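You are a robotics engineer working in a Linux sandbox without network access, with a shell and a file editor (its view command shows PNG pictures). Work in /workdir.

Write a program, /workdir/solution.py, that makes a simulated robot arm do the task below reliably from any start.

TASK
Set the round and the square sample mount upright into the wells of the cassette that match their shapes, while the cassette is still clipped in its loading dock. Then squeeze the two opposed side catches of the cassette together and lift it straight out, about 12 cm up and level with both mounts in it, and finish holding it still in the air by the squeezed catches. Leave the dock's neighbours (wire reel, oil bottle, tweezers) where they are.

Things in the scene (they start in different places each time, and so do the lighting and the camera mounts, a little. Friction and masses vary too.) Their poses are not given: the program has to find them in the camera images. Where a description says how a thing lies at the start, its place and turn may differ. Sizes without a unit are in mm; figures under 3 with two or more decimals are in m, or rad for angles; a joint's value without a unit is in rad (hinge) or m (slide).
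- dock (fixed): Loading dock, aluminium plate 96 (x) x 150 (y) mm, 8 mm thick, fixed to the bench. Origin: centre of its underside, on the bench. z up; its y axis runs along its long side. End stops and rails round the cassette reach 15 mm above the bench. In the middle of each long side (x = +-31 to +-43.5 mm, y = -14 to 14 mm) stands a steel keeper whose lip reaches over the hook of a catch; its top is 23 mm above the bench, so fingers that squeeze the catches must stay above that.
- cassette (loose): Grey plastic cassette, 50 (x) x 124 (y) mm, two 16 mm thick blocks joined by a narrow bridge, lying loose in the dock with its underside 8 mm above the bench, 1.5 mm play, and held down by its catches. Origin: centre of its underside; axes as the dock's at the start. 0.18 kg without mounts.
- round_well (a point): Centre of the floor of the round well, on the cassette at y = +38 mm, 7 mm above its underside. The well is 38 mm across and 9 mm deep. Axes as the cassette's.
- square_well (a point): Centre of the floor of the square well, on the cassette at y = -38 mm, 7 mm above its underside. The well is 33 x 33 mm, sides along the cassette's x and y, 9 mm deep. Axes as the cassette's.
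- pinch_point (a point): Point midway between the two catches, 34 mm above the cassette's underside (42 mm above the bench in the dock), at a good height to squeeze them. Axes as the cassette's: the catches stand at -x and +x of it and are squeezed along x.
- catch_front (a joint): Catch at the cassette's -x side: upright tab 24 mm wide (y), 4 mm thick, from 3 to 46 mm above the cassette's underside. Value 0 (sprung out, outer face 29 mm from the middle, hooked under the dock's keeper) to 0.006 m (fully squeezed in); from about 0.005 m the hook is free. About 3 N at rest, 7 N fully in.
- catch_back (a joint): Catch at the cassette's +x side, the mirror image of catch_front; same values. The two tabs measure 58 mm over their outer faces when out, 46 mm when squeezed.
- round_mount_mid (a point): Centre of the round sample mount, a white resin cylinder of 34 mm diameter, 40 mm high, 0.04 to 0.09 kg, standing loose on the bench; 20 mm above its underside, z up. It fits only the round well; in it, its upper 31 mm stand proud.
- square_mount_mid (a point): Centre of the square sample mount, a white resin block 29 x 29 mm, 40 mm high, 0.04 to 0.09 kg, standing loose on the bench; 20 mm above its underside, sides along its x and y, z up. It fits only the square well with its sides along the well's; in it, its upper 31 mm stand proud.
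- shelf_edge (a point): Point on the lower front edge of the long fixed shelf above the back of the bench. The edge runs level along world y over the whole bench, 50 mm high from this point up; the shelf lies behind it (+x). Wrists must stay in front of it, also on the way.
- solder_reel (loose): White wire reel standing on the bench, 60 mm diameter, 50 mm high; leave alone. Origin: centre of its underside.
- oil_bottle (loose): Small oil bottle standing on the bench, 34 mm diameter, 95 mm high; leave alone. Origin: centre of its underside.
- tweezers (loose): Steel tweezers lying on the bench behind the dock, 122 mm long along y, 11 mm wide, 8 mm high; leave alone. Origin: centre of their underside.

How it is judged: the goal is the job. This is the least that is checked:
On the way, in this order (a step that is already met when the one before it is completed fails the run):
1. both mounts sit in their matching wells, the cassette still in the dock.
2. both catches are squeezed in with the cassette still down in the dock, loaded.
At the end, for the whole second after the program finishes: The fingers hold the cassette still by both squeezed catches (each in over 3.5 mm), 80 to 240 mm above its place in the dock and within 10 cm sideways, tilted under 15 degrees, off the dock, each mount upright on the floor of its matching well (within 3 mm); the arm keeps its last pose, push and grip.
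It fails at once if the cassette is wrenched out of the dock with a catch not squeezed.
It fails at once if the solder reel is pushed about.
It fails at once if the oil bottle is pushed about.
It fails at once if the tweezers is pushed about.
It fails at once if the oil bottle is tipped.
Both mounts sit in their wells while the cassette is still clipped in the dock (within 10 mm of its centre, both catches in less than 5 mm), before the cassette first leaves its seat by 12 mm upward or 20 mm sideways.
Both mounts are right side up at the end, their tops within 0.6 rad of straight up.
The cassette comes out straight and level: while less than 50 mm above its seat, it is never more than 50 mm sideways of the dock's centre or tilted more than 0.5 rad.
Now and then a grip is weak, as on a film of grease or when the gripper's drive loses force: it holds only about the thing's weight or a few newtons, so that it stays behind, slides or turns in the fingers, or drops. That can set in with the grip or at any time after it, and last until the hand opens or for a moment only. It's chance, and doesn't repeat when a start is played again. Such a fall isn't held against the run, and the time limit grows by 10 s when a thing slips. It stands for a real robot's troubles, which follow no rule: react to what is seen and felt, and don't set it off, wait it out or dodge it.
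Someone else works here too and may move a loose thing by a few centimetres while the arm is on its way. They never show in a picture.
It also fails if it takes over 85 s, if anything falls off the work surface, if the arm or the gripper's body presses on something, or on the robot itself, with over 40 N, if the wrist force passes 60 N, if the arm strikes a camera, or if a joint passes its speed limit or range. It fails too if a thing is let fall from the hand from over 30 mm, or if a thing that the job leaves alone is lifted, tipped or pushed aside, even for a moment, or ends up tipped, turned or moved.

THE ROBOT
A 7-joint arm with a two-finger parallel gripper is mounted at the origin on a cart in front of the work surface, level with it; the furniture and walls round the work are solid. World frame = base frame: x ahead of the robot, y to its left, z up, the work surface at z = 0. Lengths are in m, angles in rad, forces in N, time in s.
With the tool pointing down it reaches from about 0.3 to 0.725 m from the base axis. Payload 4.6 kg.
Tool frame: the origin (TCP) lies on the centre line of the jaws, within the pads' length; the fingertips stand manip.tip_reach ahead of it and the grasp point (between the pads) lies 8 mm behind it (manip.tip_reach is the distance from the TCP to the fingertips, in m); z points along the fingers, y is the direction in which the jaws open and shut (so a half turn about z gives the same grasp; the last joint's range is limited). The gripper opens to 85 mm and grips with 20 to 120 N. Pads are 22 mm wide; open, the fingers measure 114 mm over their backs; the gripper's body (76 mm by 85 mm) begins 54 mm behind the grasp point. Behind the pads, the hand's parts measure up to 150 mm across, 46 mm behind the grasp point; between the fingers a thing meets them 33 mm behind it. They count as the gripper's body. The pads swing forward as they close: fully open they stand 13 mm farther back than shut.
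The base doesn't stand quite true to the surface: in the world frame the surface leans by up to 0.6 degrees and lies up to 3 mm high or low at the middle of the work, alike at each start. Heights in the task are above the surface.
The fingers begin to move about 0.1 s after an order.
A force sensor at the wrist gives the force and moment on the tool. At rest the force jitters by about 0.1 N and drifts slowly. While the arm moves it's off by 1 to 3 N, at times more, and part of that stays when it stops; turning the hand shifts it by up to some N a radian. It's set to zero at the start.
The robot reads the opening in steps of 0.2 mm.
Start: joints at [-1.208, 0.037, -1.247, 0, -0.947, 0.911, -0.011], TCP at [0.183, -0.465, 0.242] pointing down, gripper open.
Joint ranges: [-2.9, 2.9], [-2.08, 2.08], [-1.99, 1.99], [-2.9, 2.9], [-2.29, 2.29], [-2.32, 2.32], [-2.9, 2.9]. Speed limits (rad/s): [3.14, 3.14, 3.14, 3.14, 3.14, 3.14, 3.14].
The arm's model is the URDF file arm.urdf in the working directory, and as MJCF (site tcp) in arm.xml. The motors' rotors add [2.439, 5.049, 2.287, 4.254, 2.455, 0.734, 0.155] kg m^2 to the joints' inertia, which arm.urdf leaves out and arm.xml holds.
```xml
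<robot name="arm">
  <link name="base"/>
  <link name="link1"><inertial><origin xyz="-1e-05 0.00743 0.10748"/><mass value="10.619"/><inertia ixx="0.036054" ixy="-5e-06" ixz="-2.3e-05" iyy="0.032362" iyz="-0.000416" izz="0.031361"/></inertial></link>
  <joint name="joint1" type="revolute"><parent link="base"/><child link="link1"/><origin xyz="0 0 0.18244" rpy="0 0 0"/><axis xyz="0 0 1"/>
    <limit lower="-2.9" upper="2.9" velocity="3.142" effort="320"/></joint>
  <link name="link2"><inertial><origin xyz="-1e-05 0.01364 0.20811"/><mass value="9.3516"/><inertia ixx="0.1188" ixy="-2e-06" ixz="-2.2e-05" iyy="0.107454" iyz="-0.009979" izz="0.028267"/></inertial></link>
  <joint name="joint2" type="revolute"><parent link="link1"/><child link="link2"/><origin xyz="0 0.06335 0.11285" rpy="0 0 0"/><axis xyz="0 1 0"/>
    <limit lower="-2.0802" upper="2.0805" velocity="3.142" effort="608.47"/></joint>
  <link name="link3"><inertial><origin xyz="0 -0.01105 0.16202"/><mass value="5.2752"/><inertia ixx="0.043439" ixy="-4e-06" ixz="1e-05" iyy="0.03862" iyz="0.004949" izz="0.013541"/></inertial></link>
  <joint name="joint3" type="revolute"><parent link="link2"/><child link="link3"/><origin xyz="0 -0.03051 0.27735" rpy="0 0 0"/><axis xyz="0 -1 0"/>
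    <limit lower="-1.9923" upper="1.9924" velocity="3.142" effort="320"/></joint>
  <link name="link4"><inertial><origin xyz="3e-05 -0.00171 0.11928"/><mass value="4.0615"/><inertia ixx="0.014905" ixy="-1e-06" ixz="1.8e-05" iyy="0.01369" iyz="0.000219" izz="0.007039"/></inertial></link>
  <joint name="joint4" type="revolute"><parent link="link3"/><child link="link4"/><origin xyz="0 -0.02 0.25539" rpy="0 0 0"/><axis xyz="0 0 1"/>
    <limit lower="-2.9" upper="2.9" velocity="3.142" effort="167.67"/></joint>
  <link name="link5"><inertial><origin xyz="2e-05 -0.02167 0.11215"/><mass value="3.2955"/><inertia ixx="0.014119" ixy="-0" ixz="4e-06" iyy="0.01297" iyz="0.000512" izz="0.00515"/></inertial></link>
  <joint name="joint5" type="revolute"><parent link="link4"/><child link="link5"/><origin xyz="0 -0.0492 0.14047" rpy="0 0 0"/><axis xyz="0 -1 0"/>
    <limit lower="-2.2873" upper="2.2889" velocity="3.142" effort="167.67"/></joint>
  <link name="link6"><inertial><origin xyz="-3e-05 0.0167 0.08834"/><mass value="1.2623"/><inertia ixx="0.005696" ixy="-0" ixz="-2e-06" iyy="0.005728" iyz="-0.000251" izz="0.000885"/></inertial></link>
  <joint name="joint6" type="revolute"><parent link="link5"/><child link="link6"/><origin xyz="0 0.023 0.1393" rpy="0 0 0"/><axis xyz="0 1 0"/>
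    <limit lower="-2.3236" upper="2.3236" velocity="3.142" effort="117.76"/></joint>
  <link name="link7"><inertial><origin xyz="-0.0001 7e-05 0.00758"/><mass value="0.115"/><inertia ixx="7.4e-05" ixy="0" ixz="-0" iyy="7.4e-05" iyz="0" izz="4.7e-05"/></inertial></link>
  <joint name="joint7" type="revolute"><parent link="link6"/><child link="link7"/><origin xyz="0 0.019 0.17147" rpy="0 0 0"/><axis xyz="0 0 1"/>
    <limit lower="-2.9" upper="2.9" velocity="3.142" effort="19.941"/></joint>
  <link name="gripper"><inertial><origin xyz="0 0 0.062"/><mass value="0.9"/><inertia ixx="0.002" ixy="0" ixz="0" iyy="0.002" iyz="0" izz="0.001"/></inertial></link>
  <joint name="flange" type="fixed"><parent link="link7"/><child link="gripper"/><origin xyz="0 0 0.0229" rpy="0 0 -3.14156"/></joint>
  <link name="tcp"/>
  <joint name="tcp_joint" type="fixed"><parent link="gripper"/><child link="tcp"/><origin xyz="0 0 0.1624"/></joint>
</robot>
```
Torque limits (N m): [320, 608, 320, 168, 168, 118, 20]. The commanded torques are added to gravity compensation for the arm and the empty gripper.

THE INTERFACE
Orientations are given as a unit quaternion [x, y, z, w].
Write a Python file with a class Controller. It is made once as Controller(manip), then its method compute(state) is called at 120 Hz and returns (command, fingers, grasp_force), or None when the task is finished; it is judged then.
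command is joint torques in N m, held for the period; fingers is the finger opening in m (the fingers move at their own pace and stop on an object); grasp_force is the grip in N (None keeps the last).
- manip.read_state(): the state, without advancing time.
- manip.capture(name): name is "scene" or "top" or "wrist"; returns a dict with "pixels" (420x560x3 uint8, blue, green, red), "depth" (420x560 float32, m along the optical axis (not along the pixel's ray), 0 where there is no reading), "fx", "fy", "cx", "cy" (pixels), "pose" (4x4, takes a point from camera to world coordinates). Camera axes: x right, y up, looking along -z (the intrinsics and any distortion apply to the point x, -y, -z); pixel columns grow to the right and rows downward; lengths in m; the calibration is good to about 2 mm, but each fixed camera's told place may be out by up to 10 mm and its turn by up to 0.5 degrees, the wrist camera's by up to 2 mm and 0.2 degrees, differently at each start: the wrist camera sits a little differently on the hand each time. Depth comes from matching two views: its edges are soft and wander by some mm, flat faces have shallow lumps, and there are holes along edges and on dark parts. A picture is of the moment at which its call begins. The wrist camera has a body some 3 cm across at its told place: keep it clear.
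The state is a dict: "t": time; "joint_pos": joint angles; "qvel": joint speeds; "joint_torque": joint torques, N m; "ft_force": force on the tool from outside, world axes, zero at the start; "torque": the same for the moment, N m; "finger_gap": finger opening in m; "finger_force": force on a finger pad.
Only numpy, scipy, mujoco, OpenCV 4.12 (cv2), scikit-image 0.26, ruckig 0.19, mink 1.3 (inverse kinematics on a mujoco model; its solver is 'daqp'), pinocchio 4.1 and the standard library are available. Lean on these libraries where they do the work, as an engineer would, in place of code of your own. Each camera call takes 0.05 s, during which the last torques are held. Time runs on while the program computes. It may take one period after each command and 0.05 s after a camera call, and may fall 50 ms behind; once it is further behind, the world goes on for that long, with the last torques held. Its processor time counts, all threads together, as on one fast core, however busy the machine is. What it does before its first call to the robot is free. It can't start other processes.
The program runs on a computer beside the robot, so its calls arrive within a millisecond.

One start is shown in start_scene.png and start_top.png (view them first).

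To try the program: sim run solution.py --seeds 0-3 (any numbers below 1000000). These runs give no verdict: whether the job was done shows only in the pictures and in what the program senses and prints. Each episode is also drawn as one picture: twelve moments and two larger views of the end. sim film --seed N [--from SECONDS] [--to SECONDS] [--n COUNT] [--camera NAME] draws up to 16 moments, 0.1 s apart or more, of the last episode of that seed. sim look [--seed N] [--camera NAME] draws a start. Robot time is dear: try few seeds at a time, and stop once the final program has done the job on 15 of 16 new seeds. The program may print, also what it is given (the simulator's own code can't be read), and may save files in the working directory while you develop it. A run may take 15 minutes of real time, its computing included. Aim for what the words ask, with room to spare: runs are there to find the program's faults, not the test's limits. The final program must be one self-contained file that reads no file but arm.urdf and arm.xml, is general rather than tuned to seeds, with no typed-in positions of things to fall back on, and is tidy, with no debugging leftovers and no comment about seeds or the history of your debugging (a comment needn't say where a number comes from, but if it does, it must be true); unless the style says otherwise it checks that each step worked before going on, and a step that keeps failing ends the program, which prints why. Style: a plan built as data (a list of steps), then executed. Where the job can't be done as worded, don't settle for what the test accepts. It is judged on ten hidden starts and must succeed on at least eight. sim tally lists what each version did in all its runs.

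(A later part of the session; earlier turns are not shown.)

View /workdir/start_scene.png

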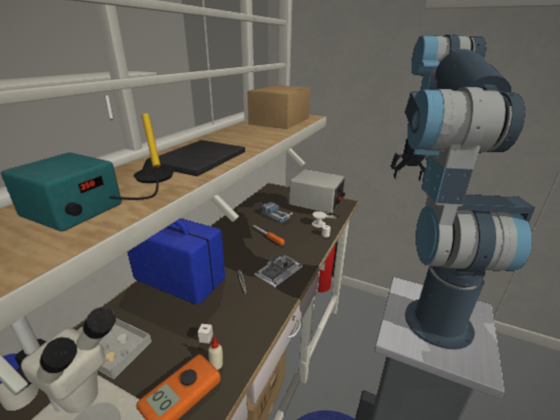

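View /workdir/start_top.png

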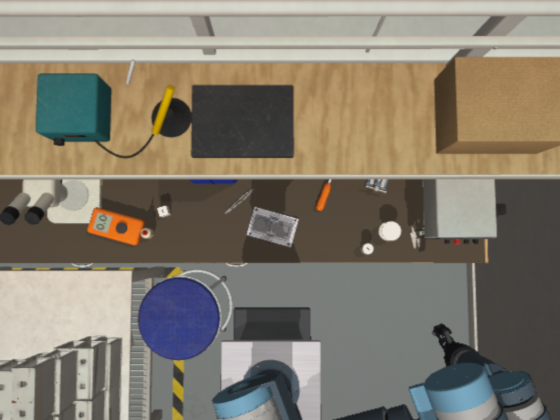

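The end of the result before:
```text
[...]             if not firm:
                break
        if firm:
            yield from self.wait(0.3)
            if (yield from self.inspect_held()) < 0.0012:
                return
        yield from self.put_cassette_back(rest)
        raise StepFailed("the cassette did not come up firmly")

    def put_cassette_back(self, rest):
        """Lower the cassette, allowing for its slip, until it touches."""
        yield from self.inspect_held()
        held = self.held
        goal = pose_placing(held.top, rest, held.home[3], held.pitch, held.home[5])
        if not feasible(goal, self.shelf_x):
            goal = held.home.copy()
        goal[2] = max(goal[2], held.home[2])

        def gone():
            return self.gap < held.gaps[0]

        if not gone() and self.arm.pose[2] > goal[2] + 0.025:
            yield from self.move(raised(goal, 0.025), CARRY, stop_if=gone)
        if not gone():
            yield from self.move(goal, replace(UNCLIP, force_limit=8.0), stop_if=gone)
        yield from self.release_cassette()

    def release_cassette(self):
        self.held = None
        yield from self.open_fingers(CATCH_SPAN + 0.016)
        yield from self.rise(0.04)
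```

```bash
cd /workdir; grep -n "^class \|^def \|    def " solution.py | sed -n 38,110p; wc -l v1.py
```

```bash
cd /workdir; sed -n 372,936p solution.py
```

```text
319:    def obstacles(self, without=None):
331:    def headroom(self, heights, points, margins):
336:    def clearance(self, heights, points):
342:    def free_spots(self, without):
352:class Face:
361:    def tilt(self):
365:    def middle(self):
370:def measure_face(points, core, allowed):
386:def find_faces(view, bench):
417:def end_is_marked(view, face, yaw):
419:    def brightness(radii):
428:class Cassette:
433:    def point(self, y, z):
436:    def seat(self, shape):
441:def cassette_under(round_face, square_face):
453:def inside_box(x, y, half_x, half_y):
457:def cassette_relief(x, y, blur):
465:def find_cassette(bench):
487:def fit_cassette(view, guess):
491:    def local(fit, chosen):
494:    def misfit(fit, chosen, blur):
498:    def refine(fit, blur):
516:class Arm:
519:    def __init__(self):
535:    def start(self, joints):
541:    def tool(self, joints):
547:    def wrist_front(self, configuration):
552:    def step_toward(self, configuration, pose, limits):
560:    def preview(self, poses):
572:    def inverse_dynamics(self, joints, velocity, acceleration):
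577:    def torque(self, joints, speeds):
591:class Held:
599:    def outline(self):
607:class Step:
616:def mount_steps(shape):
617:    def loaded(job):
620:    def upright(job):
630:def build_plan():
641:class Controller:
642:    def __init__(self, manip):
658:    def compute(self, state):
668:    def execute(self, plan):
691:    def gap(self):
694:    def wait(self, seconds):
698:    def move(self, goal, pace, bow=0.0, stop_if=None):
729:    def safe_level(self, start, goal, bow):
743:    def travel(self, goal, pace=FREE, stop_if=None):
760:    def go(self, goal):
765:    def best_pose(self, poses, costs, gap, without=None):
776:    def rise(self, height):
779:    def open_fingers(self, opening):
786:    def close_fingers(self, width, grip, closing_speed):
808:    def look(self):
817:    def pose_above(self, point, height, yaw):
826:    def find_shelf(self):
836:    def survey(self, *shapes):
856:    def measure_cassette(self):
879:    def mounts_in(self, view):
887:    def sight(self, shape, near, within):
896:    def holding(self):
899:    def grip_lost(self):
902:    def inspect_held(self):
916:    def take(self, face, grasp, top, pitch):
936:    def let_go(self):
943:    def set_down(self, pose):
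960:    def seating_pose(self, held):
967:    def plan_grasp(self, face):
986:    def locate(self, shape):
1002:    def pick(self, shape):
1014:    def seat(self, shape):
1042:    def seated(self, face):
1048:    def find_top_end(self, face):
1060:    def slanted_grasps(self, shape, middle, top_yaw, turn):
952 v1.py
```

```text
    centre, normal = fit_plane(points[core])
    offset = (points - centre) @ normal
    _, labels = cv2.connectedComponents((allowed & (abs(offset) < 0.002)).view(np.uint8))
    label = np.bincount(labels[core], minlength=2)[1:].argmax() + 1
    across = np.cross(normal, [1, 0, 0])
    across /= np.linalg.norm(across)
    axes = np.array([np.cross(across, normal), across])
    flat = ((points[core | (labels == label)] - centre) @ axes.T).astype(np.float32)
    outline = cv2.convexHull(flat * 1000)
    moments = cv2.moments(outline)
    middle = np.array([moments["m10"], moments["m01"]]) / moments["m00"] / 1000
    return centre + middle @ axes, normal, outline / 1000, flat - middle


def find_faces(view, bench):
    """All mounts that the view shows whole."""
    allowed = view.valid & view.pale & (bench.height(view.points) > 0.025)
    cores = (allowed & (view.flatness > 0.85)).view(np.uint8)
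    cores = cv2.morphologyEx(cores, cv2.MORPH_OPEN, np.ones((5, 5), np.uint8))
    count, labels, stats, _ = cv2.connectedComponentsWithStats(cores)
    faces = []
    for label in range(1, count):
        left, top, width, height, area = stats[label]
        if (area < 200 or min(left, top) < 8
                or left + width > cores.shape[1] - 8 or top + height > cores.shape[0] - 8):
            continue
        window = np.s_[top - 8:top + height + 8, left - 8:left + width + 8]
        centre, normal, outline, flat = measure_face(view.points[window], labels[window] == label,
                                                     allowed[window])
        surroundings = view.points[window][view.valid[window]]
        if centre[2] - np.percentile(surroundings[:, 2], 0.5) < 0.018:
            continue
        short, long = sorted(cv2.minAreaRect(outline)[1])
        spokes = flat[:, 0] + 1j * flat[:, 1]
        if 0.022 < short and long < 0.038 and long - short < 0.006 and bench.height(centre) > 0.034:
            corners = -np.sum(spokes ** 4) / np.sum(abs(spokes) ** 4)
            shape = SQUARE if abs(corners) > 0.18 else ROUND
            faces.append(Face(shape, centre, normal, np.angle(corners) / 4, True))
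        elif 0.033 < long < 0.044 and 0.012 < short < 0.033:
            shape = SQUARE if short > 0.023 else ROUND
            if bench.height(centre) > shape.width - 0.005:
                faces.append(Face(shape, centre, normal, np.angle(np.sum(spokes ** 2)) / 2, False))
    return faces


def end_is_marked(view, face, yaw):
    """Whether this end of a lying mount shows the dark sample that is set into a mount's top."""
    def brightness(radii):
        radius, angle = grid(radii, np.arange(24) * np.pi / 12)
        spokes = np.outer(np.cos(angle), direction(yaw + np.pi / 2)) + np.outer(np.sin(angle), UP)
        return view.brightness_at(face.middle + direction(yaw) * MOUNT_HEIGHT / 2 + radius[:, None] * spokes)

    return brightness(np.arange(5) * 0.001).min() < 0.8 * np.percentile(brightness([0.010]), 25)


@dataclass
class Cassette:
    origin: np.ndarray
    yaw: float
    dip: float = 0.0            # about its own x axis; zero in the dock

    def point(self, y, z):
        return self.origin + Rotation.from_euler("ZX", [self.yaw, self.dip]).apply([0, y, z])

    def seat(self, shape):
        """Where the centre of a mount's top belongs."""
        return self.point(shape.well_y, WELL_FLOOR + MOUNT_HEIGHT)


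def cassette_under(round_face, square_face):
    """The cassette's pose if these two mounts stand as they do in its wells, else None."""
    span = round_face.centre - square_face.centre
    length = np.linalg.norm(span)
    if abs(length - (ROUND.well_y - SQUARE.well_y)) > 0.005 or not all(
            face.standing and abs(face.normal @ span) < 0.06 * length for face in (round_face, square_face)):
        return None
    cassette = Cassette(np.zeros(3), np.arctan2(-span[0], span[1]), np.arcsin(span[2] / length))
    cassette.origin = square_face.centre + span / 2 - cassette.point(0, WELL_FLOOR + MOUNT_HEIGHT)
    return cassette


def inside_box(x, y, half_x, half_y):
    return np.minimum(half_x - abs(x), half_y - abs(y))


def cassette_relief(x, y, blur):
    """Height of the empty cassette's two blocks; the dock's rails are level with the well floors."""
    block = inside_box(x, abs(y) - ROUND.well_y, 0.025, 0.024)
    well = np.maximum(0.019 - np.hypot(x, y - ROUND.well_y),
                      inside_box(x, y - SQUARE.well_y, 0.0165, 0.0165))
    return WELL_FLOOR + (WELL_RIM - WELL_FLOOR) * expit(np.minimum(block, -well) / blur)


def find_cassette(bench):
    """Rough place of the docked cassette, by matching its relief against the height map."""
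    half = 30
    offsets = np.stack(np.indices((2 * half + 1,) * 2), -1) * bench.CELL - half * bench.CELL
    heights = bench.heights.clip(0, 0.03)
    best = (np.inf,)
    for yaw in np.radians(np.arange(-90, 90, 5)):
        x, y = np.moveaxis(offsets @ rot_z(yaw)[:2, :2], -1, 0)
        relief = 0.008 * (inside_box(x, y, 0.048, 0.075) > 0)
        relief += cassette_relief(x, y, 0.001) * (inside_box(x, y, 0.030, 0.067) > 0)
        relief[inside_box(x, y, 0.043, 0.014) > 0] = 0.026
        score = cv2.matchTemplate(heights, relief.astype(np.float32), cv2.TM_CCOEFF_NORMED)
        _, peak, _, (column, row) = cv2.minMaxLoc(score)
        best = min(best, (-peak, yaw, row + half, column + half))
    mismatch, yaw, row, column = best
    if mismatch > -0.6:
        raise StepFailed("the dock is not in view")
    origin = np.r_[bench.centres()[row, column], 0]
    origin[2] = bench.level(origin) + 0.008
    return Cassette(origin, yaw)


def fit_cassette(view, guess):
    """Fit the empty cassette to a close view; the wells tell which end is which."""
    points = view.points[::2, ::2][(view.valid & ~view.hand)[::2, ::2]].astype(float)

    def local(fit, chosen):
        return ((chosen - fit[:3]) @ rot_z(fit[3])).T

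    def misfit(fit, chosen, blur):
        x, y, z = local(fit, chosen)
        return (z - cassette_relief(x, y, blur)) * 1000

    def refine(fit, blur):
        x, y, z = local(fit, points)
        chosen = points[(abs(x) < 0.029) & (abs(y) > 0.018) & (abs(y) < 0.066) & (z < 0.021)]
        if len(chosen) < 1000:
            raise StepFailed("the cassette is not in view")
        return least_squares(misfit, fit, args=(chosen, blur), loss="soft_l1",
                             x_scale=[1, 1, 1, 20], ftol=1e-4, max_nfev=15)

    rough = refine(np.r_[guess.origin, guess.yaw], 0.002).x
    result = min((refine(rough + [0, 0, 0, turn], 0.0007) for turn in (0, np.pi)),
                 key=lambda r: r.cost / len(r.fun))
    if np.median(abs(result.fun)) > 1.2:
        raise StepFailed("what is seen in the dock does not fit an empty cassette")
    return Cassette(result.x[:3], wrap(result.x[3]))


# ---------------------------------------------------------------- arm

class Arm:
    """Follows self.pose by differential inverse kinematics and a model-based joint servo."""

    def __init__(self):
        self.model = mujoco.MjModel.from_xml_path("arm.xml")
        self.model.joint("joint5").range = (-1.6, -0.3)     # keeps the spare joint on one branch
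        self.model.opt.disableflags |= mujoco.mjtDisableBit.mjDSBL_CONSTRAINT
        self.data = mujoco.MjData(self.model)
        self.reference = mink.Configuration(self.model)
        self.tool_task = mink.FrameTask("tcp", "site", position_cost=1.0, orientation_cost=0.5)
        self.posture_task = mink.PostureTask(self.model, [0, 0, 0, 0, 1e-3, 0, 0], gain=0.01)
        self.trial = mink.Configuration(self.model)
        self.trial_limits = [mink.ConfigurationLimit(self.model, gain=1.0, min_distance_from_limits=0.08)]
        self.limits = [mink.ConfigurationLimit(self.model, gain=0.15, min_distance_from_limits=0.05),
                       mink.VelocityLimit(self.model, {f"joint{i}": 2.6 for i in range(1, 8)})]
        self.velocity = np.zeros(7)
        self.integral = np.zeros(7)
        self.pose = None

    def start(self, joints):
        self.reference.update(joints)
        self.posture_task.set_target(joints)
        position, rotation = self.tool(joints)
        self.pose = np.r_[position, np.arctan2(rotation[1, 0], rotation[0, 0]), 0, 0]

    def tool(self, joints):
        self.data.qpos[:] = joints
        mujoco.mj_kinematics(self.model, self.data)
        site = self.data.site("tcp")
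        return site.xpos.copy(), site.xmat.reshape(3, 3).copy()

    def wrist_front(self, configuration):
        link = configuration.data.body("link6")
        axis = link.xmat.reshape(3, 3)[:, 1]
        return housing_front(link.xpos + axis * self.model.body("link7").pos[1], axis)

    def step_toward(self, configuration, pose, limits):
        self.tool_task.set_target(mink.SE3.from_rotation_and_translation(
            mink.SO3.from_matrix(rotation_of(pose)), pose[:3]))
        velocity = mink.solve_ik(configuration, [self.tool_task, self.posture_task], DT, "daqp",
                                 damping=1e-9, limits=limits)
        configuration.integrate_inplace(velocity, DT)
        return velocity

    def preview(self, poses):
        """Try a path on the model: joint angles, the wrist's front and the miss at each pose."""
        self.trial.update(self.reference.q)
        joints, fronts, misses = [], [], []
        for pose in poses:
            for _ in range(2):
                self.step_toward(self.trial, pose, self.trial_limits)
            joints.append(self.trial.q)
            fronts.append(self.wrist_front(self.trial))
            misses.append(np.linalg.norm(self.trial.data.site("tcp").xpos - pose[:3]))
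        return np.array(joints), np.array(fronts), np.array(misses)

    def inverse_dynamics(self, joints, velocity, acceleration):
        self.data.qpos[:], self.data.qvel[:], self.data.qacc[:] = joints, velocity, acceleration
        mujoco.mj_inverse(self.model, self.data)
        return self.data.qfrc_inverse.copy()

    def torque(self, joints, speeds):
        error = self.reference.q - joints
        velocity = self.step_toward(self.reference, self.pose, self.limits)
        self.integral = np.clip(self.integral + 6 * SERVO_OMEGA ** 2 * error * DT, -12, 12)
        acceleration = (np.clip((velocity - self.velocity) / DT, -12, 12) + SERVO_OMEGA ** 2 * error
                        + 1.6 * SERVO_OMEGA * ((velocity + self.velocity) / 2 - speeds) + self.integral)
        self.velocity = velocity
        return (self.inverse_dynamics(joints, speeds, acceleration) - self.inverse_dynamics(joints, 0, 0)
                + JOINT_FRICTION * np.tanh(velocity / 0.01))


# ---------------------------------------------------------------- the job

@dataclass(frozen=True)
class Held:
    """A mount that moves with the hand, between the fingers or standing in the gripped cassette."""
    shape: Shape
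    top: np.ndarray             # centre of its top, in the tool frame
    pitch: float                # the hand's pitch at which it is upright
    gaps: tuple                 # range of the finger gap while the grip is sound
    home: np.ndarray            # the pose at which it was gripped

    def outline(self):
        """Points round its two ends, in the tool frame."""
        side = np.linspace(-0.017, 0.017, 4)
        level = rotation_of(np.array([0, 0, 0, 0, self.pitch, 0]))
        return self.top + np.array(list(product(side, side, [0, -MOUNT_HEIGHT]))) @ level


@dataclass(frozen=True)
class Step:
    name: str
    action: Callable
    arguments: tuple = ()
    skip_if: Callable = lambda job: False
    resume_at: str = ""         # where to go on after a failure; by default the step is repeated
    tries: int = 5


def mount_steps(shape):
    def loaded(job):
        return shape in job.loaded

    def upright(job):
        return loaded(job) or job.mounts[shape].standing

    locate = f"locate {shape.name}"
    return [Step(locate, Controller.locate, (shape,), skip_if=loaded),
            Step(f"stand up {shape.name}", Controller.stand_up, (shape,), skip_if=upright, resume_at=locate),
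            Step(f"pick {shape.name}", Controller.pick, (shape,), skip_if=loaded, resume_at=locate),
            Step(f"seat {shape.name}", Controller.seat, (shape,), skip_if=loaded, resume_at=locate)]


def build_plan():
    return [Step("find shelf", Controller.find_shelf),
            Step("survey bench", Controller.survey, (ROUND, SQUARE)),
            Step("measure cassette", Controller.measure_cassette),
            *mount_steps(ROUND),
            *mount_steps(SQUARE),
            Step("check load", Controller.check_load, resume_at=f"locate {ROUND.name}"),
            Step("squeeze catches", Controller.squeeze, resume_at="check load"),
            Step("lift cassette", Controller.lift, resume_at="check load")]


class Controller:
    def __init__(self, manip):
        self.manip = manip
        self.arm = Arm()
        self.state = None
        self.opening, self.grip = FULLY_OPEN, MOUNT_GRIP
        self.camera_shift = np.zeros(3)
        self.shelf_x = None
        self.bench = None
        self.overview = []
        self.cassette = None
        self.mounts = {}
        self.held = None
        self.loaded = set()
        self.unclipped = False
        self.program = self.execute(build_plan())

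    def compute(self, state):
        self.state = state
        if self.arm.pose is None:
            self.arm.start(state["joint_pos"])
        try:
            next(self.program)
        except StopIteration:
            return None
        return self.arm.torque(self.state["joint_pos"], self.state["qvel"]), self.opening, self.grip

    def execute(self, plan):
        names = [step.name for step in plan]
        failures = dict.fromkeys(names, 0)
        index = 0
        while index < len(plan):
            step = plan[index]
            try:
                if not step.skip_if(self):
                    yield from step.action(self, *step.arguments)
                index += 1
            except StepFailed as failure:
                failures[step.name] += 1
                print(f"{self.state['t']:.1f} s: '{step.name}' failed: {failure}")
                if failures[step.name] >= step.tries:
                    print(f"Giving up: '{step.name}' failed {step.tries} times.")
                    return
                index = names.index(step.resume_at or step.name)
                yield
        print(f"{self.state['t']:.1f} s: done, holding the loaded cassette.")

    # ------------------------------------------------------------ motion

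    @property
    def gap(self):
        return self.state["finger_gap"]

    def wait(self, seconds):
        for _ in range(round(seconds / DT)):
            yield

    def move(self, goal, pace, bow=0.0, stop_if=None):
        """Move to goal; returns False if a contact or stop_if() ended the move early."""
        start = self.arm.pose.copy()
        length = np.linalg.norm(goal[:3] - start[:3]) + 2 * abs(bow)
        turn = np.linalg.norm(goal[3:] - start[3:])
        if length < 1e-5 and turn < 1e-4:
            return True
        if length > 0.1 or turn > 0.1:
            joints, _, _ = self.arm.preview(path_poses(start, goal, bow, PATH_SAMPLES))
            turn = max(turn, abs(np.gradient(joints, PATH_SAMPLES, axis=0)).max())
        request, output = ruckig.InputParameter(1), ruckig.OutputParameter(1)
        acceleration = 1 / max(length / pace.acceleration, turn / (2.5 * pace.turn_rate))
        request.target_position = [1.0]
        request.max_velocity = [1 / max(length / pace.speed, turn / pace.turn_rate)]
        request.max_acceleration, request.max_jerk = [acceleration], [10 * acceleration]
        timing = ruckig.Ruckig(1, DT)
        tare = self.state["ft_force"].copy()
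        result, unhindered = ruckig.Result.Working, True
        while result == ruckig.Result.Working:
            result = timing.update(request, output)
            output.pass_to_input(request)
            self.arm.pose = path_poses(start, goal, bow, min(output.new_position[0], 1.0))
            yield
            contact = np.linalg.norm(self.state["ft_force"] - tare) > pace.force_limit
            if unhindered and (contact or (stop_if and stop_if())):
                unhindered = False
                request.control_interface = ruckig.ControlInterface.Velocity
                braking = 2.0 / max(length, 0.25 * turn)
                request.max_acceleration, request.max_jerk = [braking], [60 * braking]
        return unhindered

    def safe_level(self, start, goal, bow):
        """The least height at which the hand and its load pass over everything on this path."""
        level = min(start[2], goal[2])
        if self.bench is None:
            return level
        outline, heights = hand_outline(max(self.opening, self.gap)), self.bench.obstacles()
        if self.held:
            outline = np.vstack([outline, self.held.outline()])
        else:
            heights = np.maximum(heights, MOUNT_HEIGHT)
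        poses = path_poses(start, goal, bow, np.linspace(0, 1, 60))
        poses[:, 2] = level
        return level + max(0, 0.02 - self.bench.headroom(heights, to_world(poses, outline), [0.015]).min())

    def travel(self, goal, pace=FREE, stop_if=None):
        """Up, across and down to goal, over whatever is on the bench and in front of the shelf."""
        start = self.arm.pose
        for bow in (0.0, 0.02, -0.03, 0.05, -0.06, 0.09):
            level = self.safe_level(start, goal, bow)
            over_start, over_goal = (raised(pose, max(0, level - pose[2])) for pose in (start, goal))
            _, fronts, misses = self.arm.preview(path_poses(over_start, over_goal, bow, PATH_SAMPLES))
            yield
            if misses.max() < 0.002 and fronts.max() < max(self.shelf_x - 0.007, fronts[0] + 0.001):
                break
        else:
            return False
        for pose, leg_bow in ((over_start, 0), (over_goal, bow), (goal, 0)):
            if not (yield from self.move(pose, pace, leg_bow, stop_if)):
                return False
        return True

    def go(self, goal):
        if not (yield from self.travel(goal)):
            yield from self.rise(0.03)
            raise StepFailed("the arm's way is blocked")

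    def best_pose(self, poses, costs, gap, without=None):
        """Index of the cheapest pose that clears the shelf and the things on the bench, or None."""
        usable = np.flatnonzero(feasible(poses, self.shelf_x))
        usable = usable[np.argsort(costs[usable])][:400]
        if len(usable) == 0:
            return None
        clearance = self.bench.clearance(self.bench.obstacles(without), to_world(poses[usable], hand_outline(gap)))
        if clearance.max() < 0:
            return None
        return usable[np.argmin(np.where(clearance < 0, np.inf, costs[usable] - 14 * np.sqrt(abs(clearance))))]

    def rise(self, height):
        yield from self.move(raised(self.arm.pose, height), RETREAT)

    def open_fingers(self, opening):
        self.opening = opening
        for _ in range(round(1.5 / DT)):
            yield
            if self.gap > opening - 0.002:
                return

    def close_fingers(self, width, grip, closing_speed):
        """Close slowly onto a thing; the hand gives way as the pads swing forward on it."""
        start, tare = self.arm.pose.copy(), self.state["ft_force"].copy()
        self.opening, self.grip = min(self.gap, width + 0.006), grip
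        gaps = []
        while len(gaps) < 3 / DT:
            gaps.append(self.gap)
            force = self.state["ft_force"] - tare
            excess = force - force.clip(-1.5, 1.5)
            if self.opening == 0 and np.ptp(gaps[-20:]) < 0.0003 and np.linalg.norm(excess) < 1:
                return
            if self.gap < width + 0.012:
                self.opening -= closing_speed * DT
            if self.opening < self.gap - 0.009 and self.gap < width + 0.003:
                self.opening = 0.0
            shift = self.arm.pose[:3] - start[:3] + (0.0004 * excess).clip(-0.008, 0.008) * DT
            self.arm.pose = start + np.r_[shift.clip(-0.006, 0.006), 0, 0, 0]
            self.opening = max(self.opening, 0.0)
            yield

    # ------------------------------------------------------------ looking

    def look(self):
        yield from self.wait(0.1)
        position, rotation = self.arm.tool(self.state["joint_pos"])
        view = View(self.manip.capture("wrist"), position, rotation, self.camera_shift, self.gap)
        if self.bench and not self.held:
            self.bench.update(view)
        yield
        return view

    def pose_above(self, point, height, yaw):
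        """Put the camera over a point, leaning back no more than the shelf demands."""
        for lean in np.radians(np.arange(0, 40, 2)):
            pose = pose_placing(CAMERA_IN_TOOL, point + height * UP, yaw,
                                lean * np.cos(yaw), -lean * np.sin(yaw))
            if shelf_room(pose, self.shelf_x) >= 0:
                break
        return pose

    def find_shelf(self):
        """Find the shelf roughly with the scene camera, then closely with the wrist camera."""
        picture = self.manip.capture("scene")
        self.shelf_x = shelf_front(camera_points(picture)[picture["depth"] > 0])
        yield
        side = np.sign(self.arm.pose[1])
        yield from self.go(pose_placing(CAMERA_IN_TOOL, [self.shelf_x - 0.16, 0.3 * side, 0.5], 0, 0.75))
        view = yield from self.look()
        self.shelf_x = shelf_front(view.points[view.valid & ~view.hand])

    def survey(self, *shapes):
        """Map the bench from three views and find these mounts in them."""
        self.opening = FULLY_OPEN
        self.overview = []
        for y in np.array([0.3, 0, -0.3]) * np.copysign(1, self.arm.pose[1]):
            yield from self.go(pose_placing(CAMERA_IN_TOOL, [self.shelf_x - 0.16, y, 0.37], 0, CAMERA_TILT))
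            self.overview.append((yield from self.look()))
        self.bench = self.bench or Bench(self.overview)
        sightings = []
        for view in self.overview:
            yield
            sightings += [(not face.standing, abs(face.centre[1] - view.position[1]), face)
                          for face in self.mounts_in(view)]
        sightings.sort(key=lambda sighting: sighting[:2])
        for shape in shapes:
            found = [face for _, _, face in sightings if face.shape is shape]
            if not found:
                raise StepFailed(f"the {shape.name} is nowhere to be seen")
            self.mounts[shape] = found[0]

    def measure_cassette(self):
        """Fit the cassette from opposite sides; the difference is the camera's mounting error."""
        cassette = find_cassette(self.bench)
        fits, rotations = [], []
        for side in np.array([1, -1]) * np.copysign(1, self.mounts[ROUND].centre[1] - cassette.origin[1]):
            yaw = wrap(cassette.yaw, np.pi) + side * np.pi / 2
            centre = cassette.origin + 0.022 * direction(yaw)
            yield from self.go(self.pose_above(centre, 0.27, yaw))
            view = yield from self.look()
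            cassette = fit_cassette(view, cassette)
            fits.append(cassette)
            rotations.append(view.rotation)
        shift = np.linalg.solve((rotations[0] - rotations[1])[:2, :2], (fits[1].origin - fits[0].origin)[:2])
        twist = wrap(fits[1].yaw - fits[0].yaw)
        if np.linalg.norm(shift) > 0.006 or abs(twist) > 0.04:
            raise StepFailed("the two views of the cassette disagree")
        self.camera_shift = np.r_[shift, 0]
        origin = np.mean([f.origin + r @ self.camera_shift for f, r in zip(fits, rotations)], axis=0)
        self.cassette = Cassette(origin, fits[0].yaw + twist / 2)
        for view in self.overview:
            view.points += view.rotation @ self.camera_shift
        self.bench = Bench(self.overview)

    def mounts_in(self, view):
        """The mounts in a view, standing ones first. The catches' housing resembles a lying one."""
        faces = find_faces(view, self.bench)
        if self.cassette:
            housing = self.cassette.point(0, 0.025)
            faces = [face for face in faces if np.linalg.norm(face.centre - housing) > 0.018]
        return sorted(faces, key=lambda face: not face.standing)

    def sight(self, shape, near, within):
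        """Look for a mount near a point; returns its face, or None."""
        view = yield from self.look()
        faces = [face for face in self.mounts_in(view)
                 if face.shape is shape and np.linalg.norm(face.centre - near) < within]
        return min(faces, key=lambda face: (not face.standing, np.linalg.norm(face.centre - near)), default=None)

    # ------------------------------------------------------------ holding things

    def holding(self):
        return self.held.gaps[0] < self.gap < self.held.gaps[1]

    def grip_lost(self):
        return not self.holding()

    def inspect_held(self):
        """Measure the held mount again; returns how far it has slipped, or inf if it is lost."""
        held = self.held
        face = yield from self.sight(held.shape, to_world(self.arm.pose, held.top), 0.03)
        if face is None or not face.standing:
            return np.inf
        position, rotation = self.arm.tool(self.state["joint_pos"])
        top, normal = (face.centre - position) @ rotation * [1, 0, 1], face.normal @ rotation
        turn = np.arctan2(normal[0], -normal[2]) - held.pitch
        if abs(turn) < 0.04:
            turn = 0.0
        self.held = replace(held, top=top, pitch=held.pitch + turn)
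        return np.linalg.norm(top - held.top) + 0.03 * abs(turn) if self.holding() else np.inf

    def take(self, face, grasp, top, pitch):
        """Check from close by that the mount is still there, then come down and grip it."""
        shape = face.shape
        self.opening = shape.width + FINGER_ROOM
        yield from self.go(raised(grasp, 0.045))
        if abs(grasp[4]) < STAND_UP_LEAN:
            close = yield from self.sight(shape, face.centre, 0.005)
            if close is None:
                raise StepFailed(f"the {shape.name} has moved")
            grasp = grasp + np.r_[close.centre - face.centre, 0, 0, 0]
        if not (yield from self.move(grasp, APPROACH)):
            yield from self.rise(0.04)
            raise StepFailed(f"the fingers met something beside the {shape.name}")
        yield from self.close_fingers(shape.width, MOUNT_GRIP, 0.03)
        self.held = Held(shape, top, pitch, (shape.width - 0.005, shape.width + 0.003), grasp)
        if not self.holding():
            yield from self.let_go()
            raise StepFailed(f"the fingers did not close on the {shape.name}")
        self.bench.heights[self.bench.around(face.centre)] = 0

    def let_go(self):
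```

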